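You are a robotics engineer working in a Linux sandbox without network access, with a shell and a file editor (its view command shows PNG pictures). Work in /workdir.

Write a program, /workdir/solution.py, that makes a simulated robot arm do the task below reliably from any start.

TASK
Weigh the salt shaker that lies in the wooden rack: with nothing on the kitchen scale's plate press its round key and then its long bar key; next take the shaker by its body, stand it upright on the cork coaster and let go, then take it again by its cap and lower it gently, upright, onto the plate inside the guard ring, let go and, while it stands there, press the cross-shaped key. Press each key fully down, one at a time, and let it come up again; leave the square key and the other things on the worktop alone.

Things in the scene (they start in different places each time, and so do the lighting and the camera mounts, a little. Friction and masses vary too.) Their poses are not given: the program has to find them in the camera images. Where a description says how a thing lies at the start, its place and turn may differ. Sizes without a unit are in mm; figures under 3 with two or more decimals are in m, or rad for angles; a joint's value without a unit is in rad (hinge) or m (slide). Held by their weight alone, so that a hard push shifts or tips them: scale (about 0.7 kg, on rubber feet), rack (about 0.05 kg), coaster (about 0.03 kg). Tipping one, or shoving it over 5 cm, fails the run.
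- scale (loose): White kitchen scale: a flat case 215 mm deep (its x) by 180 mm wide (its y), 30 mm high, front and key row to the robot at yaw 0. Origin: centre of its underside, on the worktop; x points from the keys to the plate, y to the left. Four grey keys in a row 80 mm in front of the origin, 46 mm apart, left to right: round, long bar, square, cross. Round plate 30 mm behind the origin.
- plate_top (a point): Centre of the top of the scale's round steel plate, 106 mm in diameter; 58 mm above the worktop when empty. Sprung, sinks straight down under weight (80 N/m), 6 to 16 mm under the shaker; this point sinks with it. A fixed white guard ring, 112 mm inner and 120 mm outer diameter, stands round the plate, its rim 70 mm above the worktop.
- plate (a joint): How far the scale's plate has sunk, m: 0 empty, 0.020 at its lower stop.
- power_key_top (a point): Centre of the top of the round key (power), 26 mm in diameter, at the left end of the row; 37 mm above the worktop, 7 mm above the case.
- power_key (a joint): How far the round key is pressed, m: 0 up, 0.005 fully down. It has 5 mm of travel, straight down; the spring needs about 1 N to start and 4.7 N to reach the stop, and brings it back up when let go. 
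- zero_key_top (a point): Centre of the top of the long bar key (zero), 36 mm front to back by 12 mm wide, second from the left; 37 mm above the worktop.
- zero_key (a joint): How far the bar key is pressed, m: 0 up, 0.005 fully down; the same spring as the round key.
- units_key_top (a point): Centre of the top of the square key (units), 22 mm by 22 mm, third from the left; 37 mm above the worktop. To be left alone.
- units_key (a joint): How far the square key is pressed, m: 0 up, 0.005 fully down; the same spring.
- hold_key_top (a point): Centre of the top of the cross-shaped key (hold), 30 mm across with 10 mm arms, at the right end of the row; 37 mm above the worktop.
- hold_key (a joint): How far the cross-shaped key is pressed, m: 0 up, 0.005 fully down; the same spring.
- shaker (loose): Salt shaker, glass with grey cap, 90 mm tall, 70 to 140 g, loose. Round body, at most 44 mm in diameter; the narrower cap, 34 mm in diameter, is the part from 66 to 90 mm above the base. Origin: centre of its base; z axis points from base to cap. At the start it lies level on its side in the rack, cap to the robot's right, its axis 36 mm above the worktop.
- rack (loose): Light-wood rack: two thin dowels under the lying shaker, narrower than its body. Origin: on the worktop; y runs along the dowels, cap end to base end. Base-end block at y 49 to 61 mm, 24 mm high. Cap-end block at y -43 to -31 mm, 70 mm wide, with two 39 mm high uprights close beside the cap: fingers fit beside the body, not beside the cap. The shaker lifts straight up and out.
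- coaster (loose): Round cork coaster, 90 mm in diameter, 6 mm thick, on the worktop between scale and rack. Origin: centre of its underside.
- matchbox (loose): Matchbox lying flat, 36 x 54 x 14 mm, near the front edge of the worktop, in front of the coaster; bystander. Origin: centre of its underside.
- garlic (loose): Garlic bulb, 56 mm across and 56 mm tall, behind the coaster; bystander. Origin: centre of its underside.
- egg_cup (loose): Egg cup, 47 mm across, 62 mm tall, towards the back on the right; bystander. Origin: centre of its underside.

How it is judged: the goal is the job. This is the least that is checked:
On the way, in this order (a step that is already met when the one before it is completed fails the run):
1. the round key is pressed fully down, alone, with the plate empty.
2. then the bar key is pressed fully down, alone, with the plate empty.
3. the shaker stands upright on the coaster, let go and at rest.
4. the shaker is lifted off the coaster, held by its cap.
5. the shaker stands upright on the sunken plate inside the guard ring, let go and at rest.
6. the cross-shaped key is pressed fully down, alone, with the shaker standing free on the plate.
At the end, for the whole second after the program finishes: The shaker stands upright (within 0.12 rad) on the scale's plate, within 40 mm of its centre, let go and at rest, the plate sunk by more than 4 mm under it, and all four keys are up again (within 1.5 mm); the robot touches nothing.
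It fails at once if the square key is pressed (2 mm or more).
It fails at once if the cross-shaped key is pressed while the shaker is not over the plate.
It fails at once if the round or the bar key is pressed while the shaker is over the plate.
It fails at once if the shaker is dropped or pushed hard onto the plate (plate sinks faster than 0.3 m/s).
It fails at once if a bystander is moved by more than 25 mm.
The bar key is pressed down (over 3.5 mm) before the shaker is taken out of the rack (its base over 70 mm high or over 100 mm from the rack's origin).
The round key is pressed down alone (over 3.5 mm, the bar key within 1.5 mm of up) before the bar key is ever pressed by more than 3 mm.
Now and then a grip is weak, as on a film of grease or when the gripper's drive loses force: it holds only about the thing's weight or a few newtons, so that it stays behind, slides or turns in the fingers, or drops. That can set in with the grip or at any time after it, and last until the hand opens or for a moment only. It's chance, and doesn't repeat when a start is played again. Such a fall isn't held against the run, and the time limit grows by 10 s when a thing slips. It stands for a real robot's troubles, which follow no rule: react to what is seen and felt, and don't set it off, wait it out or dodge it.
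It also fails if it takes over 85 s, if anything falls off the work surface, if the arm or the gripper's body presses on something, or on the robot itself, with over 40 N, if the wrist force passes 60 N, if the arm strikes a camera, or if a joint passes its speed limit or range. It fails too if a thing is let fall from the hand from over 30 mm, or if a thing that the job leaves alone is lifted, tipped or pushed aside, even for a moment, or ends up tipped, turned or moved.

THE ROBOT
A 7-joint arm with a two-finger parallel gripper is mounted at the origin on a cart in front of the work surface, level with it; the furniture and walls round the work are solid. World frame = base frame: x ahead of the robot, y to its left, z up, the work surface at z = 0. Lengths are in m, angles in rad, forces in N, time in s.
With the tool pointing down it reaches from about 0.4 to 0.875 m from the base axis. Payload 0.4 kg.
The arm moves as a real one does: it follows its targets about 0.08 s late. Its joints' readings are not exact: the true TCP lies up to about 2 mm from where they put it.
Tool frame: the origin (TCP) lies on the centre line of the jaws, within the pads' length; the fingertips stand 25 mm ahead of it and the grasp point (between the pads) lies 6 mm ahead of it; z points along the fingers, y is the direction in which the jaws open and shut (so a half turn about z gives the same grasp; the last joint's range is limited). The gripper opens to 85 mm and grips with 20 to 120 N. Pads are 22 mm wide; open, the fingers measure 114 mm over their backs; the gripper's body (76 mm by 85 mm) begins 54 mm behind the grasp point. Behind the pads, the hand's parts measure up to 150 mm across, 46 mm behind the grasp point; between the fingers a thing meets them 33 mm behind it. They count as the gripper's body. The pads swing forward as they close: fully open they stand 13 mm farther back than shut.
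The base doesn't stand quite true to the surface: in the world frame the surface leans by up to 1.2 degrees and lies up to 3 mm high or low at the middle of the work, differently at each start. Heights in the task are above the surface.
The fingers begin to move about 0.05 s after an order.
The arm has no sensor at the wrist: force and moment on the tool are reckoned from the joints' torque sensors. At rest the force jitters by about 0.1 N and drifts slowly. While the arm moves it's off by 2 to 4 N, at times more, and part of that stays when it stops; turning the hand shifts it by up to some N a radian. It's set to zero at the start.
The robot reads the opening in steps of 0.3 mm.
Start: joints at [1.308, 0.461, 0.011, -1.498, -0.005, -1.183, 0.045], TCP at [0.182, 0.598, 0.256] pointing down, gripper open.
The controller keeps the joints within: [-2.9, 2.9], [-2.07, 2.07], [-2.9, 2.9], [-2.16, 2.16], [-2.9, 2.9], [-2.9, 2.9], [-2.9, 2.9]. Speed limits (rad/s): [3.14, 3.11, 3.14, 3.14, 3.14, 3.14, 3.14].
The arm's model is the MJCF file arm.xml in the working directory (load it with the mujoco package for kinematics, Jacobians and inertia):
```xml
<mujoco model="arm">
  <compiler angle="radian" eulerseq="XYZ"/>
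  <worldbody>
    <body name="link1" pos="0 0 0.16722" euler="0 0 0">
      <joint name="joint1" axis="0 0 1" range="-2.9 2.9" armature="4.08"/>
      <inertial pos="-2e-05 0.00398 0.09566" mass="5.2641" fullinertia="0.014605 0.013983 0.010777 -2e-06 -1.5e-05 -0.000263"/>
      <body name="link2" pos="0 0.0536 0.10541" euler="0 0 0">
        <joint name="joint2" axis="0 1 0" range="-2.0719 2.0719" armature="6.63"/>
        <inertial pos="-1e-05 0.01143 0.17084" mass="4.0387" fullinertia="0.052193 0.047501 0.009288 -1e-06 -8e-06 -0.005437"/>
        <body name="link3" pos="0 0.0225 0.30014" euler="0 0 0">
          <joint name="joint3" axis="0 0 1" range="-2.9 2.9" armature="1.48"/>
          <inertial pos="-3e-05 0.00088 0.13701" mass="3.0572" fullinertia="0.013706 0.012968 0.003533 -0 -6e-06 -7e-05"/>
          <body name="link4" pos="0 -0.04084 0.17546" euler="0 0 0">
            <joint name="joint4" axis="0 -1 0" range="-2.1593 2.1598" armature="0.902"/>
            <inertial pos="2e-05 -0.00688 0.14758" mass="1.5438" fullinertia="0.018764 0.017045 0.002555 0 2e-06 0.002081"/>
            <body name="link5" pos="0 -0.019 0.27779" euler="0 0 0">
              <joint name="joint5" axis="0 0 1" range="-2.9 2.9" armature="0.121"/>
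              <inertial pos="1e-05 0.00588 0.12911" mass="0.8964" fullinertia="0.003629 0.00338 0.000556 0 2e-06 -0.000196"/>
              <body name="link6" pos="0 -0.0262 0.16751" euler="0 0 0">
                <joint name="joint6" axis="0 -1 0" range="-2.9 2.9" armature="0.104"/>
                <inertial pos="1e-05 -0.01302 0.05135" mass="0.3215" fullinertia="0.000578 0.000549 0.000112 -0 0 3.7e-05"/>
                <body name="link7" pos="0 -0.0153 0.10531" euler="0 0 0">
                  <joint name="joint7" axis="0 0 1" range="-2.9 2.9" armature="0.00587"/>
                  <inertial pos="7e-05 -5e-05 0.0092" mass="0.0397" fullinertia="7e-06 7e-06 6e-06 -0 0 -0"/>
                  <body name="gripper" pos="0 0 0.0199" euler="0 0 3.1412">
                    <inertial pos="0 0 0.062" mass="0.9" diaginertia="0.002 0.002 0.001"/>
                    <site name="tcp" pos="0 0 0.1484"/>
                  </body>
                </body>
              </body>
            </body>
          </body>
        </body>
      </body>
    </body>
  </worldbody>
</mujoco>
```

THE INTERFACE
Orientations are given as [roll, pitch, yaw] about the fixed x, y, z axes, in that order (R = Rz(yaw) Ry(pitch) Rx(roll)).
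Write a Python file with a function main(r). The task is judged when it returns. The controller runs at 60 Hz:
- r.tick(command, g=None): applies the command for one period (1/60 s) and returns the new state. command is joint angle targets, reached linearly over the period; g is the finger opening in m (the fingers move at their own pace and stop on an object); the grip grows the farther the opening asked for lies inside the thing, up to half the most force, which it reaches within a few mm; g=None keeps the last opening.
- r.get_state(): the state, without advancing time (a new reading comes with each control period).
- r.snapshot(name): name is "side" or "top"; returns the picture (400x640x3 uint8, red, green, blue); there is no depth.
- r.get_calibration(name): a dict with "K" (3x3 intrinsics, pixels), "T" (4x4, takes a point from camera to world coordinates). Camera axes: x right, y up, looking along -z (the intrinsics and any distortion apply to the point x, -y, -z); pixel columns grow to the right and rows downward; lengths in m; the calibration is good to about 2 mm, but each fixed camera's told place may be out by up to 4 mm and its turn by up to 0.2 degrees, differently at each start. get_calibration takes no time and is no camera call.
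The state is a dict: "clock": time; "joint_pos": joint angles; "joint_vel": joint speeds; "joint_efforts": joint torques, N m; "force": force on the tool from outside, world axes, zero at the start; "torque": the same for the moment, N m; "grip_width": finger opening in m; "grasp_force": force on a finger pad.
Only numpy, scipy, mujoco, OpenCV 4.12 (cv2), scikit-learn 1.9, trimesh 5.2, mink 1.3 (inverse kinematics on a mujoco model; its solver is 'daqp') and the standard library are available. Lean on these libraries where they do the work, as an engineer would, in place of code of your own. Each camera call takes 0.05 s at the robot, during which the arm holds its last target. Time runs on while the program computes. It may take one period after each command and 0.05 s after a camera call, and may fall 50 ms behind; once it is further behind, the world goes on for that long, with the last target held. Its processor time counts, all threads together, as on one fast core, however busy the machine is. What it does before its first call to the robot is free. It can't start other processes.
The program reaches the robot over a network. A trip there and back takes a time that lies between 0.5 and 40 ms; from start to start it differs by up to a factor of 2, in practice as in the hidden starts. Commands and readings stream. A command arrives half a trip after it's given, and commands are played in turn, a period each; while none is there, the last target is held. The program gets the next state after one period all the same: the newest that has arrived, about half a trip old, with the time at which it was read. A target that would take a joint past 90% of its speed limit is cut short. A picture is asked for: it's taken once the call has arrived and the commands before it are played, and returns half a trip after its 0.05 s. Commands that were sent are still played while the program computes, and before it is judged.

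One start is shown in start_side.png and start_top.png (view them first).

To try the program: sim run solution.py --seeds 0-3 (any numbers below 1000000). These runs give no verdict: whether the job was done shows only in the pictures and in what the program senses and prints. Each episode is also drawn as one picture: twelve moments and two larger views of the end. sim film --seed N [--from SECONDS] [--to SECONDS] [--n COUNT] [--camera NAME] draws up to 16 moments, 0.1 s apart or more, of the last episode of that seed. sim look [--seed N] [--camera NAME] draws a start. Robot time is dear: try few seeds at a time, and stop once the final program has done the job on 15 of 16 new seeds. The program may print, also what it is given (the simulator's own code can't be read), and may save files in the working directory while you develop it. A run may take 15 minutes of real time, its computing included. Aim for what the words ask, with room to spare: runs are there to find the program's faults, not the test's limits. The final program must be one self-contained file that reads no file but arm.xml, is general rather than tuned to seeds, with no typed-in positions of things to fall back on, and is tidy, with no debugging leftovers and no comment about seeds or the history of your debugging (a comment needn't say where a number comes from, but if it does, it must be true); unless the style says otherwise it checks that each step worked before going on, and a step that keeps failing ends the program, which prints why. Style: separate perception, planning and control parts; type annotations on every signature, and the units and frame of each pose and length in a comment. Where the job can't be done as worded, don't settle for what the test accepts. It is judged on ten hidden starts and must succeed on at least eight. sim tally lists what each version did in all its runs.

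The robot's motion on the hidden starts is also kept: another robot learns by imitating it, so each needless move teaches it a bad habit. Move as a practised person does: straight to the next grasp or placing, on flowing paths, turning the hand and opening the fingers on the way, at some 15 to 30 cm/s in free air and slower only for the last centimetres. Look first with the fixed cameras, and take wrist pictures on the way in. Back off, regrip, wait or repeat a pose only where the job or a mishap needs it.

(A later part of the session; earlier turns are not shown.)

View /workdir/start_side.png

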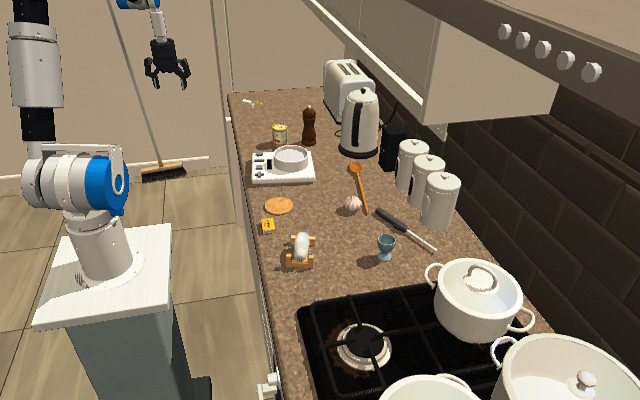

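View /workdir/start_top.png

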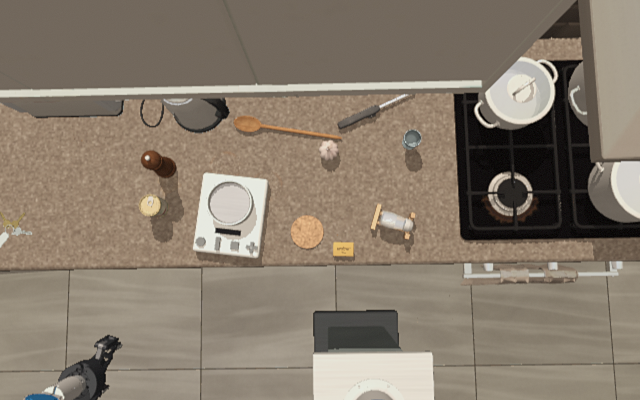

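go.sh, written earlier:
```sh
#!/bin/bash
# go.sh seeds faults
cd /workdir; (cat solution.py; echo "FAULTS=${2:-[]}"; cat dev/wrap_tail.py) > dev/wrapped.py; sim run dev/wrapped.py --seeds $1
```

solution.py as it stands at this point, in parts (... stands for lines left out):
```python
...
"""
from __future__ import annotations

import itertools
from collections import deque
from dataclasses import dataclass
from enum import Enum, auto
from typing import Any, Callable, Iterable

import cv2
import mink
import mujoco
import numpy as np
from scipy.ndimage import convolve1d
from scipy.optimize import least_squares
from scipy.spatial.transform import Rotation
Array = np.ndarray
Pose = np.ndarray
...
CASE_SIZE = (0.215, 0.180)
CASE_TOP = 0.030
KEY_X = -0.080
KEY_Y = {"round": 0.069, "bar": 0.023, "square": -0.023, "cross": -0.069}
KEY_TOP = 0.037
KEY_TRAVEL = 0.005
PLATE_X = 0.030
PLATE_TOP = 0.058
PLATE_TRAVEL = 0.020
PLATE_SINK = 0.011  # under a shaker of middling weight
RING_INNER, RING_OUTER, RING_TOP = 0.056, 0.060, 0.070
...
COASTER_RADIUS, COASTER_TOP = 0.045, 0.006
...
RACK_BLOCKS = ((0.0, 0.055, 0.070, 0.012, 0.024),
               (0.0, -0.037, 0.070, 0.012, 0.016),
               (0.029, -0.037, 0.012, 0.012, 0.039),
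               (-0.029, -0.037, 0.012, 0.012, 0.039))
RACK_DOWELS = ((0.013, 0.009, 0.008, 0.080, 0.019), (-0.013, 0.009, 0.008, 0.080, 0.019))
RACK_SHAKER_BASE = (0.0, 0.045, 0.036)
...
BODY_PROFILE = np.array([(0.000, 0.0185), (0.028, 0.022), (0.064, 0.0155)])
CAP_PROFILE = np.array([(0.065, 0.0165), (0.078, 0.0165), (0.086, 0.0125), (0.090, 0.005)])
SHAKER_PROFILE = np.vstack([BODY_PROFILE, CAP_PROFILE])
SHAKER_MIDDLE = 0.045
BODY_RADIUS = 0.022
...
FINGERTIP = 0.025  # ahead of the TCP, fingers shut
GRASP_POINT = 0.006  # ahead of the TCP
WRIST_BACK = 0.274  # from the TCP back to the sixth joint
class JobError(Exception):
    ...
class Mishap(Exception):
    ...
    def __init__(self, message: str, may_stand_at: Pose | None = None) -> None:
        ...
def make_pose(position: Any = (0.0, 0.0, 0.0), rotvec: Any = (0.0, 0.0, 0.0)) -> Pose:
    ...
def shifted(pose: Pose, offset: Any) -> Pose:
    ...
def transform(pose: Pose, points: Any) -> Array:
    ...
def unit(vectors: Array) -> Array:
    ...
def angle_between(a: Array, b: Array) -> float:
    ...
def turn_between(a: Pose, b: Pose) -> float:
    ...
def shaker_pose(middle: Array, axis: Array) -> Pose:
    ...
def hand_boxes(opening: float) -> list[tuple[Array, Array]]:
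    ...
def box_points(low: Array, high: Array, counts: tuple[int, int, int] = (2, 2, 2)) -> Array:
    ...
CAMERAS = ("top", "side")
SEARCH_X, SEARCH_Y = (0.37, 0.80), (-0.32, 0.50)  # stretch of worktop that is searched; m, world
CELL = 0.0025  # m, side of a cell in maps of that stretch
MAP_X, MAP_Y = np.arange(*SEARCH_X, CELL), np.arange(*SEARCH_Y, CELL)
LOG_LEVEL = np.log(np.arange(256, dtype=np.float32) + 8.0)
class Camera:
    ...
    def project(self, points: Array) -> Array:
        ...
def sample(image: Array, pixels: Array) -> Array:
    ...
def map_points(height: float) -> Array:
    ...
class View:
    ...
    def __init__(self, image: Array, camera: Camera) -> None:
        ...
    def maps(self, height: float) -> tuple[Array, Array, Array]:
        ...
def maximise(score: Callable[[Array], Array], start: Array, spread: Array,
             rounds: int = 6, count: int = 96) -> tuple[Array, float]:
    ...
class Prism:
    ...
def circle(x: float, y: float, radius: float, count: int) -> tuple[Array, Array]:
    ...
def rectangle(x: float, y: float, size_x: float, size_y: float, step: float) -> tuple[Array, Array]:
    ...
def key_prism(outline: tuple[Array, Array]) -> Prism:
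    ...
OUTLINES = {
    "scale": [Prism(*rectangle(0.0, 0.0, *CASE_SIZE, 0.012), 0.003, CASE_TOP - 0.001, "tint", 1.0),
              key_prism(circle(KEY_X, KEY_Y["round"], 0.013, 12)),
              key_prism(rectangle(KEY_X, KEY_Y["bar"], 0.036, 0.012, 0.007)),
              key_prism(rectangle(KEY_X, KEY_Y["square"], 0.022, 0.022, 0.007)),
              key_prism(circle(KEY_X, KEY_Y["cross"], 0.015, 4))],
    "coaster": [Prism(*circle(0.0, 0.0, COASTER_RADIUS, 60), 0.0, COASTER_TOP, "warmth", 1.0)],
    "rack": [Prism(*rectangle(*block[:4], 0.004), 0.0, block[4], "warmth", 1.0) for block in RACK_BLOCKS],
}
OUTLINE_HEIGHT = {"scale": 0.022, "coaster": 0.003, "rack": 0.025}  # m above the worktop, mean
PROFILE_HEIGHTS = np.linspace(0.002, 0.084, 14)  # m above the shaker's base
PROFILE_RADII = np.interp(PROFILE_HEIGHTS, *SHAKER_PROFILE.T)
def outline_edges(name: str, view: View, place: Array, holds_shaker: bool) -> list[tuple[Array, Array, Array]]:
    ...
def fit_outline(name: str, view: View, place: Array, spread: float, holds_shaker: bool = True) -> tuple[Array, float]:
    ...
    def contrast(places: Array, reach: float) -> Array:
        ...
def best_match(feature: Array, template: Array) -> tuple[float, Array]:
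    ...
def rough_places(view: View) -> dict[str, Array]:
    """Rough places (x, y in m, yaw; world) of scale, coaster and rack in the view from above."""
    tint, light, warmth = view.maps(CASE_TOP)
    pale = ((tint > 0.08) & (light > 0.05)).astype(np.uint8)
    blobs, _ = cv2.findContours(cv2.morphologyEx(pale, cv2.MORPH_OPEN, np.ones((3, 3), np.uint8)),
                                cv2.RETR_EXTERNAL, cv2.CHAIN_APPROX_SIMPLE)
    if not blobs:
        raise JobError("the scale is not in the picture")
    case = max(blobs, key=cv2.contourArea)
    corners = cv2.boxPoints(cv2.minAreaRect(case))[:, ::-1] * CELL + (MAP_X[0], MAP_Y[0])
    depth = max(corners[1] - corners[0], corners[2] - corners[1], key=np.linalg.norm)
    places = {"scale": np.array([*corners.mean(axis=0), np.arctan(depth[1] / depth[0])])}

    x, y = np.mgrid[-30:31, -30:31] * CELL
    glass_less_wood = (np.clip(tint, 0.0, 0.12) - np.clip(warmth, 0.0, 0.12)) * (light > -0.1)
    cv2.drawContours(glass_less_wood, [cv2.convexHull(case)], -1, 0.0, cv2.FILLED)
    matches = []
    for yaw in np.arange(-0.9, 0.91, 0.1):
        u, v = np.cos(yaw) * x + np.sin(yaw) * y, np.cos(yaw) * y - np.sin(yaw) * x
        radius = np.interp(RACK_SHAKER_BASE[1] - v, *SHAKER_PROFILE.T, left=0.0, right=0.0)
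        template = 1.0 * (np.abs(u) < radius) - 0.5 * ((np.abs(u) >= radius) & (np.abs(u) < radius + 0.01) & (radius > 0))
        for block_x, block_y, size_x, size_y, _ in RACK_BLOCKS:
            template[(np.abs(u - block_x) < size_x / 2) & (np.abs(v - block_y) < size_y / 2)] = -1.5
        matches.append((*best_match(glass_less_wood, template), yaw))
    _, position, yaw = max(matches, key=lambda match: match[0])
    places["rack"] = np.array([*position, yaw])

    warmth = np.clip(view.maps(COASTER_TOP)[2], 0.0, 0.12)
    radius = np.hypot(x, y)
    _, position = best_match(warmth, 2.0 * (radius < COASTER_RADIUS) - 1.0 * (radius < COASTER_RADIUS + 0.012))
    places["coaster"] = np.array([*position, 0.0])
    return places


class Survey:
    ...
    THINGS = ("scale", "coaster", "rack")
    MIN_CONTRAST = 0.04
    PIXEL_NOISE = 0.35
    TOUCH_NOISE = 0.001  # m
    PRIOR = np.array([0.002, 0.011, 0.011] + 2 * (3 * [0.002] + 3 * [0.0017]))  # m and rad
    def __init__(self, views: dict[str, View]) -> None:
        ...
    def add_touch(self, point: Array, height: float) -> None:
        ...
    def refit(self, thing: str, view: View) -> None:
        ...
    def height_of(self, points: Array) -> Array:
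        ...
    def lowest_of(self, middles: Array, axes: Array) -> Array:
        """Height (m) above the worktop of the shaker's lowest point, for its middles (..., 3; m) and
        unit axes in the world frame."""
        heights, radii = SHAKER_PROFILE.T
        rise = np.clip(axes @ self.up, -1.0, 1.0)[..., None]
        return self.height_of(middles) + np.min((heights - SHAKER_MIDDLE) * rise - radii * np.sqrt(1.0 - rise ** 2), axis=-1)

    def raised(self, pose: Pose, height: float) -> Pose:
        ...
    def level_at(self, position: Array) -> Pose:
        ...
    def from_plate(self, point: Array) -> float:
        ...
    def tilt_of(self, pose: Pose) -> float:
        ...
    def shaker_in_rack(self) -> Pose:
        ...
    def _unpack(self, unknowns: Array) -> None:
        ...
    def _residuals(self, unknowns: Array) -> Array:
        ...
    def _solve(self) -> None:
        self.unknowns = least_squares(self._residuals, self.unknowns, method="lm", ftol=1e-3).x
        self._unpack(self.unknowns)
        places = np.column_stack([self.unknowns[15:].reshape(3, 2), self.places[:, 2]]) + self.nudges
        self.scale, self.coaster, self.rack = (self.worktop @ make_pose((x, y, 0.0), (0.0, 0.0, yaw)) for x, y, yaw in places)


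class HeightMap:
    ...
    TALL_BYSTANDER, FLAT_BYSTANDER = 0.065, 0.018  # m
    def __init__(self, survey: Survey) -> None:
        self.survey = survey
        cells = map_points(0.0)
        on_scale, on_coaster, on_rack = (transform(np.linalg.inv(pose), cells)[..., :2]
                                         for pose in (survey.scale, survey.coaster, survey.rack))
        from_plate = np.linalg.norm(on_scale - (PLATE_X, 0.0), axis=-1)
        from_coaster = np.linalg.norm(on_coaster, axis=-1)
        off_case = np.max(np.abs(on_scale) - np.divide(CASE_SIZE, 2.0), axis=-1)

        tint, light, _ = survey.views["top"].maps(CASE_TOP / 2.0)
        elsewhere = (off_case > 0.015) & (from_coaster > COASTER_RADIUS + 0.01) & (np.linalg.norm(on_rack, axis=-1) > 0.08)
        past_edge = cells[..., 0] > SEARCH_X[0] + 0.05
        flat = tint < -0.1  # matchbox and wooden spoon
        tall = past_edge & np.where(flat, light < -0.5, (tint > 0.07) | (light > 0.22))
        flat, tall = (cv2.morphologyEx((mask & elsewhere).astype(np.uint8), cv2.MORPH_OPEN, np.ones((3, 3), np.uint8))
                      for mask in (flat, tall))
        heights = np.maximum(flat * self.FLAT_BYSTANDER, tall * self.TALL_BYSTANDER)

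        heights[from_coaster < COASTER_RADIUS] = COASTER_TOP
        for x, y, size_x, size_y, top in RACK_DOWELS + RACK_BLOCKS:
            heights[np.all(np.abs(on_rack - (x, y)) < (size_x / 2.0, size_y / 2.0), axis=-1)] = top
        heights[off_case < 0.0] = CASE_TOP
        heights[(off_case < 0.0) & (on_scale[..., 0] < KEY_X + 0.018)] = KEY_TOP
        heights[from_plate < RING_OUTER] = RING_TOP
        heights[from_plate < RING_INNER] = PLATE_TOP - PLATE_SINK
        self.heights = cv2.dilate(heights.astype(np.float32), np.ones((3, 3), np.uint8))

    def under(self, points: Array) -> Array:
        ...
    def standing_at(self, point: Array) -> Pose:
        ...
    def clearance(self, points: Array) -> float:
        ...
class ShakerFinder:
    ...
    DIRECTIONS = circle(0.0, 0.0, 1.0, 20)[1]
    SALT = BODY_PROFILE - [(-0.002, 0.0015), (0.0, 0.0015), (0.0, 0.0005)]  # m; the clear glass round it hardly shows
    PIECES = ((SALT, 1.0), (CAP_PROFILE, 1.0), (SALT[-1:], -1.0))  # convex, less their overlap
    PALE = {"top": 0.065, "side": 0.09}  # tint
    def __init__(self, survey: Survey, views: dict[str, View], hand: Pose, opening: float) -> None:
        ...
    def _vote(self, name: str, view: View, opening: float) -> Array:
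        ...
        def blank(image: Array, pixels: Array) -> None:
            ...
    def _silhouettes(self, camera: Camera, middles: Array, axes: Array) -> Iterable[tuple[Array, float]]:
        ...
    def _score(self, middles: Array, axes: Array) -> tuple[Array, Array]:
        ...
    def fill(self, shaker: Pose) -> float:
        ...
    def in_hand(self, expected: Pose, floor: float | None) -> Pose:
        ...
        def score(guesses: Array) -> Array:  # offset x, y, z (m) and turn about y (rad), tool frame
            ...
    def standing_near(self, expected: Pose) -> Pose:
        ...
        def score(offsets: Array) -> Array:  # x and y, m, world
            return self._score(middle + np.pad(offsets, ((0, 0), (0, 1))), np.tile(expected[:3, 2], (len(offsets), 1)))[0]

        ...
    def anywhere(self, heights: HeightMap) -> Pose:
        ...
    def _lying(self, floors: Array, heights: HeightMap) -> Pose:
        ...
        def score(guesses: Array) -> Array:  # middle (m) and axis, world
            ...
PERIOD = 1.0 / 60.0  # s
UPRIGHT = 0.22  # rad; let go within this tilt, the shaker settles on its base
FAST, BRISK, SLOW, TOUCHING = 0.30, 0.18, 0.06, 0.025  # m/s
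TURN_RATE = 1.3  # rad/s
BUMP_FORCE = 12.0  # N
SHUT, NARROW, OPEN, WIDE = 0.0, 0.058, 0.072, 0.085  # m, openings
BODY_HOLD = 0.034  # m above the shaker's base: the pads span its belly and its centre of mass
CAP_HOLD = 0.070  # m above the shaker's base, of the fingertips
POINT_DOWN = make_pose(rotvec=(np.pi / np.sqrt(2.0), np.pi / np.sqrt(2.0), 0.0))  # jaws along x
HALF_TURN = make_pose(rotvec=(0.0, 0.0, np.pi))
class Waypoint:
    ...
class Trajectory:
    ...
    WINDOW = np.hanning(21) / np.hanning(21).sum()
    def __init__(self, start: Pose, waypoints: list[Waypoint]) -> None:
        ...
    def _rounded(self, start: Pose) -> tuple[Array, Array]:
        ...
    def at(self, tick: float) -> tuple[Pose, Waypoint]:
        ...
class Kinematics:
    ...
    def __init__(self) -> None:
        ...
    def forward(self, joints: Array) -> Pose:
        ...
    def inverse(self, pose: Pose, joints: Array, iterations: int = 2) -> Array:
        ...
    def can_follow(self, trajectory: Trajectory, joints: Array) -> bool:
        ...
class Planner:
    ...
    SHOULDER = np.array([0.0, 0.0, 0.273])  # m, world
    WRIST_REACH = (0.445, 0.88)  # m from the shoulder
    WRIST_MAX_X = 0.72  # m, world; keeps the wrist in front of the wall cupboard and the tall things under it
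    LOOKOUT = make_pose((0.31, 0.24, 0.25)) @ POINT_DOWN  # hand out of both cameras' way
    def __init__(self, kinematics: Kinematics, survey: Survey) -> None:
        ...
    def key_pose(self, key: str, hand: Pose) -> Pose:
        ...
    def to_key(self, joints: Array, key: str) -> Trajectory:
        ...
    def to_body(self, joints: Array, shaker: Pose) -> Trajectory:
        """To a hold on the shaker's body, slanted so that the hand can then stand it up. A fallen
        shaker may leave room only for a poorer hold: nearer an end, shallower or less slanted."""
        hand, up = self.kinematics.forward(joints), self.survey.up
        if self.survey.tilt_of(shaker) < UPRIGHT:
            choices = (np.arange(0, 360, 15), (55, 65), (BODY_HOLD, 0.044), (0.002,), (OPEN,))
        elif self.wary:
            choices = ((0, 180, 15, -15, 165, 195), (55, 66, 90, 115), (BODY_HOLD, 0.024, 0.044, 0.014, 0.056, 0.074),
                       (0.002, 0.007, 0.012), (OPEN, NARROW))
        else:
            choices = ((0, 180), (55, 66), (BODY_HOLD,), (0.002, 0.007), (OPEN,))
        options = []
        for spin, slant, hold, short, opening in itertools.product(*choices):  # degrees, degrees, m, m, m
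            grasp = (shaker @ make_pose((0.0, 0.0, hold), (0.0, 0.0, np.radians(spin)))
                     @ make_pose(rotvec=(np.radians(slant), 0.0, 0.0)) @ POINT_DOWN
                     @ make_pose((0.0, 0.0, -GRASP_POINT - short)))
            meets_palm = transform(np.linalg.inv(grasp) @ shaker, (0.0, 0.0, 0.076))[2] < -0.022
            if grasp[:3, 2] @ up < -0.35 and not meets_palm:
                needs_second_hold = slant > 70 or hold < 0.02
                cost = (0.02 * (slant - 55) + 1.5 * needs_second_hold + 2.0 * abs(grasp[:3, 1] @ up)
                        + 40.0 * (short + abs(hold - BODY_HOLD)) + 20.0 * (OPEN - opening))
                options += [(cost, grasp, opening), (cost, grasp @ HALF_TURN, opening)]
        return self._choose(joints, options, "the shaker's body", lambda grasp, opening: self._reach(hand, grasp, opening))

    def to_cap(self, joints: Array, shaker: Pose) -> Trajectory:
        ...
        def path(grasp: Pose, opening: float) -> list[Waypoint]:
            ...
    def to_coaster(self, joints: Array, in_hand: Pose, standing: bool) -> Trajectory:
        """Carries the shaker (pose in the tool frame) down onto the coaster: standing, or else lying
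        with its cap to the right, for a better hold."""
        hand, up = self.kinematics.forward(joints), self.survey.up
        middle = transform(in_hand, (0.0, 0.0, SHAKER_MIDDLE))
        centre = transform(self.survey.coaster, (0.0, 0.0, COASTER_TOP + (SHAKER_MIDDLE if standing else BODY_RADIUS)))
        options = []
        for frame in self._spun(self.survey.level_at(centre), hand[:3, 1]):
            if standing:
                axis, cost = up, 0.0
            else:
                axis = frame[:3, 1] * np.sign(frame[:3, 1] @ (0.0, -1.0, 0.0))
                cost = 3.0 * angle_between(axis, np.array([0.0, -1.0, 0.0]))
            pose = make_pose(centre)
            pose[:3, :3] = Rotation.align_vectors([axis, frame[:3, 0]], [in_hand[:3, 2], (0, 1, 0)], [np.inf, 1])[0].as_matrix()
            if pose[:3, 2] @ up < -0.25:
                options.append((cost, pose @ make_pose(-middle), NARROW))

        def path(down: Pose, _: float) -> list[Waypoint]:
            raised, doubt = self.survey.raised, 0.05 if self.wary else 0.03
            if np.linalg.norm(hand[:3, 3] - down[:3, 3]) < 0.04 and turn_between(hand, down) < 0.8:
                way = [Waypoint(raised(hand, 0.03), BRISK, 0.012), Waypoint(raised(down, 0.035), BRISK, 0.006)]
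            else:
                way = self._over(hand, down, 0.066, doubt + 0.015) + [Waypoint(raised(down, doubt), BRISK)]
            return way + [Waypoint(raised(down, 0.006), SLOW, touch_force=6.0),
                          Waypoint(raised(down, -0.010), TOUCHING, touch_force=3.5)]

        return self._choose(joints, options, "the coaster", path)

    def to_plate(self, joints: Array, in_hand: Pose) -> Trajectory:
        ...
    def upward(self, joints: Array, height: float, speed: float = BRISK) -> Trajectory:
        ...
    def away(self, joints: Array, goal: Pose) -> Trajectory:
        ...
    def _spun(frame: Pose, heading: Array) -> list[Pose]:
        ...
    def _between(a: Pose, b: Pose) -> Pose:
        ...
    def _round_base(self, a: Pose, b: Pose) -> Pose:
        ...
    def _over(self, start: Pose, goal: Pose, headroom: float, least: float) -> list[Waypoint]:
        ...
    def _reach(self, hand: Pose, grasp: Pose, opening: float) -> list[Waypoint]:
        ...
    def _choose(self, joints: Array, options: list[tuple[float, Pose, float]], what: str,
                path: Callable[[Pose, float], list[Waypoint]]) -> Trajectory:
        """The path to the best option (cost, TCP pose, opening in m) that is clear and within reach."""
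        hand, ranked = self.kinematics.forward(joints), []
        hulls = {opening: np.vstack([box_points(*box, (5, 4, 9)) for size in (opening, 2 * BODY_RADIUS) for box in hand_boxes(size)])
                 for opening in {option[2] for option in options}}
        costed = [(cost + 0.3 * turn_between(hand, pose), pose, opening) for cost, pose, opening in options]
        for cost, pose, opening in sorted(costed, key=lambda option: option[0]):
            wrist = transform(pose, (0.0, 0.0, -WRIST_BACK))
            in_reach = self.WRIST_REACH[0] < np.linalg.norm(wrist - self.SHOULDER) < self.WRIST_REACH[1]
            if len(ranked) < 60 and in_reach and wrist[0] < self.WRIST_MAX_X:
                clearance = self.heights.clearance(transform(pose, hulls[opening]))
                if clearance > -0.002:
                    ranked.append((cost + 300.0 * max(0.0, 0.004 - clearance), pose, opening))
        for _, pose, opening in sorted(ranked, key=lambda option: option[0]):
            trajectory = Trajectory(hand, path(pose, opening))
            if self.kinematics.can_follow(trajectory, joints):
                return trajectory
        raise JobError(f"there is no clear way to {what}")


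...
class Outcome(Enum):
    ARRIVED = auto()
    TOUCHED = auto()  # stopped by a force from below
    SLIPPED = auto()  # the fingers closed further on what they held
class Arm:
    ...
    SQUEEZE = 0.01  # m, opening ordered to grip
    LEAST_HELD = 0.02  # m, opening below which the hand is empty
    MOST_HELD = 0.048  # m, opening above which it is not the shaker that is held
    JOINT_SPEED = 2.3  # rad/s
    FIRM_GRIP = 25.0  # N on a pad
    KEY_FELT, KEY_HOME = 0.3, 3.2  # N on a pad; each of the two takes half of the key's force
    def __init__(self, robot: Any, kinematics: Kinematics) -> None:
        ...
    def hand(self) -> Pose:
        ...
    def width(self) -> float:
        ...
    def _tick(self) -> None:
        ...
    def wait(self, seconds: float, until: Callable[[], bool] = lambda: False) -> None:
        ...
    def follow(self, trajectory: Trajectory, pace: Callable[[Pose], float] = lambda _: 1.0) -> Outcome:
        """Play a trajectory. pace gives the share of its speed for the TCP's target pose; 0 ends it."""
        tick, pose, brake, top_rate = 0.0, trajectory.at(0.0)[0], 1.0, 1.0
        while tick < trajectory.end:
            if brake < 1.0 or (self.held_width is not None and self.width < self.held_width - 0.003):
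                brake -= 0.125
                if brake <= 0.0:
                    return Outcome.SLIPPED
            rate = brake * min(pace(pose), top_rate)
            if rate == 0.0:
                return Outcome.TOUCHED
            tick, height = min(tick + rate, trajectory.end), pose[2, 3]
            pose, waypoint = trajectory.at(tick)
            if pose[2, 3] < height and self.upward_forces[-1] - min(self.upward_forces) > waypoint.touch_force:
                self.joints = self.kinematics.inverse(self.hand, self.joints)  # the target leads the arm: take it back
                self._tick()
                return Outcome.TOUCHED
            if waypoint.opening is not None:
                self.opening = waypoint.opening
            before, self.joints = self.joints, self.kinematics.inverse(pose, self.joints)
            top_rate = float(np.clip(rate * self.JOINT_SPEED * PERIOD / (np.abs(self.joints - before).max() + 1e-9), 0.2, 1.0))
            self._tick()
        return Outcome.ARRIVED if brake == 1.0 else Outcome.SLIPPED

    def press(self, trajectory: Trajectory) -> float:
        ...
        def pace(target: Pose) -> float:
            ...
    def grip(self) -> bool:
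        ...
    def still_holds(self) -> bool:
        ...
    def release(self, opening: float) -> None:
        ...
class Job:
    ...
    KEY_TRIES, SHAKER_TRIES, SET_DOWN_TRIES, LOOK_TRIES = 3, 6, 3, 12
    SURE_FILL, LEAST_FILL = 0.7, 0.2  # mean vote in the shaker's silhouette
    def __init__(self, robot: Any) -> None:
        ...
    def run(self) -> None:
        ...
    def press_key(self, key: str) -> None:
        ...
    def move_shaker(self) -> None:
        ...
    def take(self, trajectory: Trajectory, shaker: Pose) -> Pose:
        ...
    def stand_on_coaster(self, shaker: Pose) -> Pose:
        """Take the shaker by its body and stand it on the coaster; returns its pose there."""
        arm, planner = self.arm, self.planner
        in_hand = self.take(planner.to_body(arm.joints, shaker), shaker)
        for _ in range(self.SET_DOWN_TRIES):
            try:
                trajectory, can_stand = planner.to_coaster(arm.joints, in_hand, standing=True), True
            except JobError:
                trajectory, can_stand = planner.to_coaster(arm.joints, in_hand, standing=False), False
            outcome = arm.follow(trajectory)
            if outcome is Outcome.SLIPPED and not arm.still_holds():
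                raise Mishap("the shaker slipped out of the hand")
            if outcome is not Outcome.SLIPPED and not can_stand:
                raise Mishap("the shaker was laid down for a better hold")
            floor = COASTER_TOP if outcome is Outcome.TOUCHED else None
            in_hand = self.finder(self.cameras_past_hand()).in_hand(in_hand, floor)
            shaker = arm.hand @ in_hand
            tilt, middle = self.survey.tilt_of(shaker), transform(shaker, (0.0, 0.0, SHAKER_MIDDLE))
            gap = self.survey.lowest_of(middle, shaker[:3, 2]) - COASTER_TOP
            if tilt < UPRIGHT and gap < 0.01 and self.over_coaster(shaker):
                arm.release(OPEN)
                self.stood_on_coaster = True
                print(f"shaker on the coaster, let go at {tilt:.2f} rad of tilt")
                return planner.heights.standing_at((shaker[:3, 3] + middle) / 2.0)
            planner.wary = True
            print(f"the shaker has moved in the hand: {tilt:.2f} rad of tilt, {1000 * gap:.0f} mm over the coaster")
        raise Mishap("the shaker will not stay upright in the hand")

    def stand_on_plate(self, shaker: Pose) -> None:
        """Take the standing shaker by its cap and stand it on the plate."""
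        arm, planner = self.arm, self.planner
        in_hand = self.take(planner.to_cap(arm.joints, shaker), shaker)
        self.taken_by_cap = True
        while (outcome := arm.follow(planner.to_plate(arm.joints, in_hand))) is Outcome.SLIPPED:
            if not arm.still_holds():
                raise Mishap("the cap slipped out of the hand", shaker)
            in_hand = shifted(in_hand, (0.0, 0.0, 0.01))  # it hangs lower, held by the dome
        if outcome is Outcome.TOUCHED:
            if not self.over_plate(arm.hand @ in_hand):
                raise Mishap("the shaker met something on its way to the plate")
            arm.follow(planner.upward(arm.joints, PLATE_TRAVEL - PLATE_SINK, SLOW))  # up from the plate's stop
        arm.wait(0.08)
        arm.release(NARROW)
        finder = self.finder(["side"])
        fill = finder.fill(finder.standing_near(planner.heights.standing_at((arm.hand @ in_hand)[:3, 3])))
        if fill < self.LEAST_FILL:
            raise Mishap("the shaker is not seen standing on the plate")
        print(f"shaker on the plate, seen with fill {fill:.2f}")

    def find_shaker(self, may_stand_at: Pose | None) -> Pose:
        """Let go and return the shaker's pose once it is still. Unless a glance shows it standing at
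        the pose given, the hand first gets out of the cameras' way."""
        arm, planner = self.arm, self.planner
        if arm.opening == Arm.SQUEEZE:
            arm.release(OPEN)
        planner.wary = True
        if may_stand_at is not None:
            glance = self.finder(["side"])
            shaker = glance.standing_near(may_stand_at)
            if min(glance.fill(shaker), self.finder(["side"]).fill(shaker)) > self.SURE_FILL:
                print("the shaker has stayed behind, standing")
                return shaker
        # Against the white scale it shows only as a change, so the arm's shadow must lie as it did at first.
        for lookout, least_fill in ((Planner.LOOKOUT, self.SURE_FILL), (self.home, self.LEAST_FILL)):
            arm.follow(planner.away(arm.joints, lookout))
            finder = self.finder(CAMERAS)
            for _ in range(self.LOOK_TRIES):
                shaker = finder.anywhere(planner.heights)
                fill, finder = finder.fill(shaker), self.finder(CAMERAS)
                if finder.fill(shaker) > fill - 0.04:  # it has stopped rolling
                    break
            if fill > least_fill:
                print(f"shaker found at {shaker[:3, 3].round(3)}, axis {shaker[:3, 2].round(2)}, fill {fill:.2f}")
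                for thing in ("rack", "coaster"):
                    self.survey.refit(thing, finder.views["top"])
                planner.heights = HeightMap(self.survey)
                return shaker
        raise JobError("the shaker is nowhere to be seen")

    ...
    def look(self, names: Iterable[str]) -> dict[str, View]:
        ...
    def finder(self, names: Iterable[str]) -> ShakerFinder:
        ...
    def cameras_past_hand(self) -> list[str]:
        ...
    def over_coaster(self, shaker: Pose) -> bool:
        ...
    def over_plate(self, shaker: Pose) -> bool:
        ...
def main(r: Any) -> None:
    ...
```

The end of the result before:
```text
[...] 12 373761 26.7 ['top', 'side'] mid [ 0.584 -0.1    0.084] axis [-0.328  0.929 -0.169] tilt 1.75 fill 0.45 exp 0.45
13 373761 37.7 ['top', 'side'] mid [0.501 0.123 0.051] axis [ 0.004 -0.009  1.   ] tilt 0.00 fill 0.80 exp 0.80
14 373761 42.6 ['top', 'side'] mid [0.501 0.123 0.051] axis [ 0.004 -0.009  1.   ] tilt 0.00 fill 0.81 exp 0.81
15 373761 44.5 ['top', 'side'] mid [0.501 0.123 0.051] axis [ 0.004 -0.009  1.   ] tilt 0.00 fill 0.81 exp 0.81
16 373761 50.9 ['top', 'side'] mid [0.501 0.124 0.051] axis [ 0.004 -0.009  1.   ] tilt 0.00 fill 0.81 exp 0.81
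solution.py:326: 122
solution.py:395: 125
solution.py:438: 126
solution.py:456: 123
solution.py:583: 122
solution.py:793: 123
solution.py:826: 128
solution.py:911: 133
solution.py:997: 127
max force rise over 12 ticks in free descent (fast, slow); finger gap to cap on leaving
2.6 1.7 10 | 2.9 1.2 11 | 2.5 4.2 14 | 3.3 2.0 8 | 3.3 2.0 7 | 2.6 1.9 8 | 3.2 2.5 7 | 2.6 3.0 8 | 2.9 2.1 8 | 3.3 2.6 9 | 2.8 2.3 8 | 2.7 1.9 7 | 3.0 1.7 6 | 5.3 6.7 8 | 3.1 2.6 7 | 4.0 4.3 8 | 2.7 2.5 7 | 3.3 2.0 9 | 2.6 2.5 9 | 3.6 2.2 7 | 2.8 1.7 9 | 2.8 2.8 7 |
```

```bash
cd /workdir; python - <<'E'
s=open('solution.py').read()
def rep(a,b,n=1):
    global s
    assert s.count(a)>=1,a
    s=s.replace(a,b)
rep("arm.release(NARROW)","arm.release(OPEN)"); rep("touch_force=3.5","touch_force=4.0")
rep('''        template = 1.0 * (np.abs(u) < radius) - 0.5 * ((np.abs(u) >= radius) & (np.abs(u) < radius + 0.01) & (radius > 0))
''','''        template = 1.5 * (np.abs(u) < radius) - 0.5 * ((np.abs(u) < radius + 0.01) & (radius > 0))
''')
rep('''        return self.height_of(middles) + np.min((heights - SHAKER_MIDDLE) * rise - radii * np.sqrt(1.0 - rise ** 2), axis=-1)
''','''        rims = (heights - SHAKER_MIDDLE) * rise - radii * np.sqrt(1.0 - rise ** 2)
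        return self.height_of(middles) + rims.min(axis=-1)
''')
rep("self.rack = (self.worktop @ make_pose((x, y, 0.0), (0.0, 0.0, yaw)) for","self.rack = (self.worktop @ make_pose((x, y, 0.0), (0.0, 0.0, yaw))\n                                               for")
rep("COASTER_RADIUS + 0.01) & (np.linalg.norm(on_rack, axis=-1) > 0.08)","COASTER_RADIUS + 0.01) & (from_rack > 0.08)")
rep("        from_coaster = np.linalg.norm(on_coaster, axis=-1)\n","        from_coaster, from_rack = np.linalg.norm(on_coaster, axis=-1), np.linalg.norm(on_rack, axis=-1)\n")
rep('''            return self._score(middle + np.pad(offsets, ((0, 0), (0, 1))), np.tile(expected[:3, 2], (len(offsets), 1)))[0]
''','''            axes = np.tile(expected[:3, 2], (len(offsets), 1))
            return self._score(middle + np.pad(offsets, ((0, 0), (0, 1))), axes)[0]
''')
rep('''"the shaker's body", lambda grasp, opening: self._reach(hand, grasp, opening))''','''"the shaker's body", partial(self._reach, hand))''')
rep("from typing import","from functools import partial\nfrom typing import")
rep('''            pose = make_pose(centre)
            pose[:3, :3] = Rotation.align_vectors([axis, frame[:3, 0]], [in_hand[:3, 2], (0, 1, 0)], [np.inf, 1])[0].as_matrix()
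''','''            turn, _ = Rotation.align_vectors([axis, frame[:3, 0]], [in_hand[:3, 2], (0.0, 1.0, 0.0)], [np.inf, 1.0])
            pose = make_pose(centre, turn.as_rotvec())
''')
rep("for size in (opening, 2 * BODY_RADIUS) for box in hand_boxes(size)])","for size in (opening, 2 * BODY_RADIUS)\n                                     for box in hand_boxes(size)])")
rep('''            top_rate = float(np.clip(rate * self.JOINT_SPEED * PERIOD / (np.abs(self.joints - before).max() + 1e-9), 0.2, 1.0))
''','''            joint_speed = np.abs(self.joints - before).max() / PERIOD + 1e-6
            top_rate = float(np.clip(rate * self.JOINT_SPEED / joint_speed, 0.2, 1.0))
''')
rep('''        for spin, slant, hold, short, opening in itertools.product(*choices):  # degrees, degrees, m, m, m
''','''        # spin about the shaker's axis and slant from it, towards the cap (degrees); height of the hold over
        # the base, how far the grasp point stays short of the axis, and opening (m)
        for spin, slant, hold, short, opening in itertools.product(*choices):
''')
open('solution.py','w').write(s)
E
awk 'length>120{print FILENAME":"FNR": "length}' solution.py; mv dev/log/r*.pkl dev/log/old
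dev/go.sh 32-33 "[(1,0.8,.3,.0022)]"; dev/go.sh 34-35 "[(1,0.3,.4,.008),(3,0.45,.3,.01)]"; dev/go.sh 36-36 "[(2,1.25,.3,.012)]"
```

```text
seed 32: ran (17.85 s)
  peaks (forces smoothed over 0.04 s; joint_speed as a share of its limit): {'wrist_N': 12.47, 'joint_speed': 0.55}
  printed:
    round key pressed, 5.3 mm of travel felt
    bar key pressed, 5.0 mm of travel felt
    FAULT 0 8.03
    shaker on the coaster, let go at 0.17 rad of tilt
    shaker on the plate, seen with fill 0.59
    cross key pressed, 5.0 mm of travel felt
    done
    dev/log/r9219808081.pkl
seed 33: ran (18.05 s, 0.1 s of it while the program computed)
  peaks (forces smoothed over 0.04 s; joint_speed as a share of its limit): {'wrist_N': 11.35, 'joint_speed': 0.54}
  printed:
    round key pressed, 5.3 mm of travel felt
    bar key pressed, 4.9 mm of travel felt
    FAULT 0 8.3
    shaker on the coaster, let go at 0.02 rad of tilt
    shaker on the plate, seen with fill 0.59
    cross key pressed, 5.0 mm of travel felt
    done
    dev/log/r9219799491.pkl
seed 32 drawn, picture: /workdir/pics/film_38_32.png
seed 33 drawn, picture: /workdir/pics/film_38_33.png
2 run
seed 34: ran (26.12 s, 0.14 s of it while the program computed)
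  peaks (forces smoothed over 0.04 s; joint_speed as a share of its limit): {'wrist_N': 13.09, 'joint_speed': 0.73}
  printed:
    round key pressed, 5.2 mm of travel felt
    bar key pressed, 4.5 mm of travel felt
    FAULT 0 6.81
    the shaker slipped out of the hand; looking for it
    shaker found at [ 0.56  -0.058  0.036], axis [ 0.04 -1.   -0.02], fill 0.90
    shaker on the coaster, let go at 0.02 rad of tilt
    FAULT 1 17.31
    the cap slipped out of the hand; looking for it
    the shaker has stayed behind, standing
    shaker on the plate, seen with fill 0.62
    cross key pressed, 5.1 mm of travel felt
    done
    dev/log/r9219900899.pkl
seed 35: ran (26.02 s, 0.12 s of it while the program computed)
  peaks (forces smoothed over 0.04 s; joint_speed as a share of its limit): {'wrist_N': 13.99, 'joint_speed': 0.62}
  printed:
    round key pressed, 5.3 mm of travel felt
    bar key pressed, 4.9 mm of travel felt
    FAULT 0 7.84
    the shaker slipped out of the hand; looking for it
    shaker found at [0.506 0.379 0.043], axis [ 0.27 -0.95 -0.14], fill 0.92
    shaker on the coaster, let go at 0.04 rad of tilt
    FAULT 1 17.42
    the cap slipped out of the hand; looking for it
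    the shaker has stayed behind, standing
    shaker on the plate, seen with fill 0.51
    cross key pressed, 4.9 mm of travel felt
    done
    dev/log/r9219895539.pkl
seed 34 drawn, picture: /workdir/pics/film_40_34.png
seed 35 drawn, picture: /workdir/pics/film_40_35.png
2 run
seed 36: ran (30.43 s, 0.18 s of it while the program computed)
  peaks (forces smoothed over 0.04 s; joint_speed as a share of its limit): {'wrist_N': 11.55, 'joint_speed': 0.74}
  printed:
    round key pressed, 5.0 mm of travel felt
    bar key pressed, 4.8 mm of travel felt
    shaker on the coaster, let go at 0.04 rad of tilt
    FAULT 0 11.85
    the cap slipped out of the hand; looking for it
    shaker found at [0.58  0.256 0.075], axis [ 0.55  0.83 -0.08], fill 0.48
    shaker on the coaster, let go at 0.00 rad of tilt
    shaker on the plate, seen with fill 0.61
    cross key pressed, 5.1 mm of travel felt
    done
    dev/log/r9220051740.pkl
seed 36 drawn, picture: /workdir/pics/film_41_36.png
1 run
```

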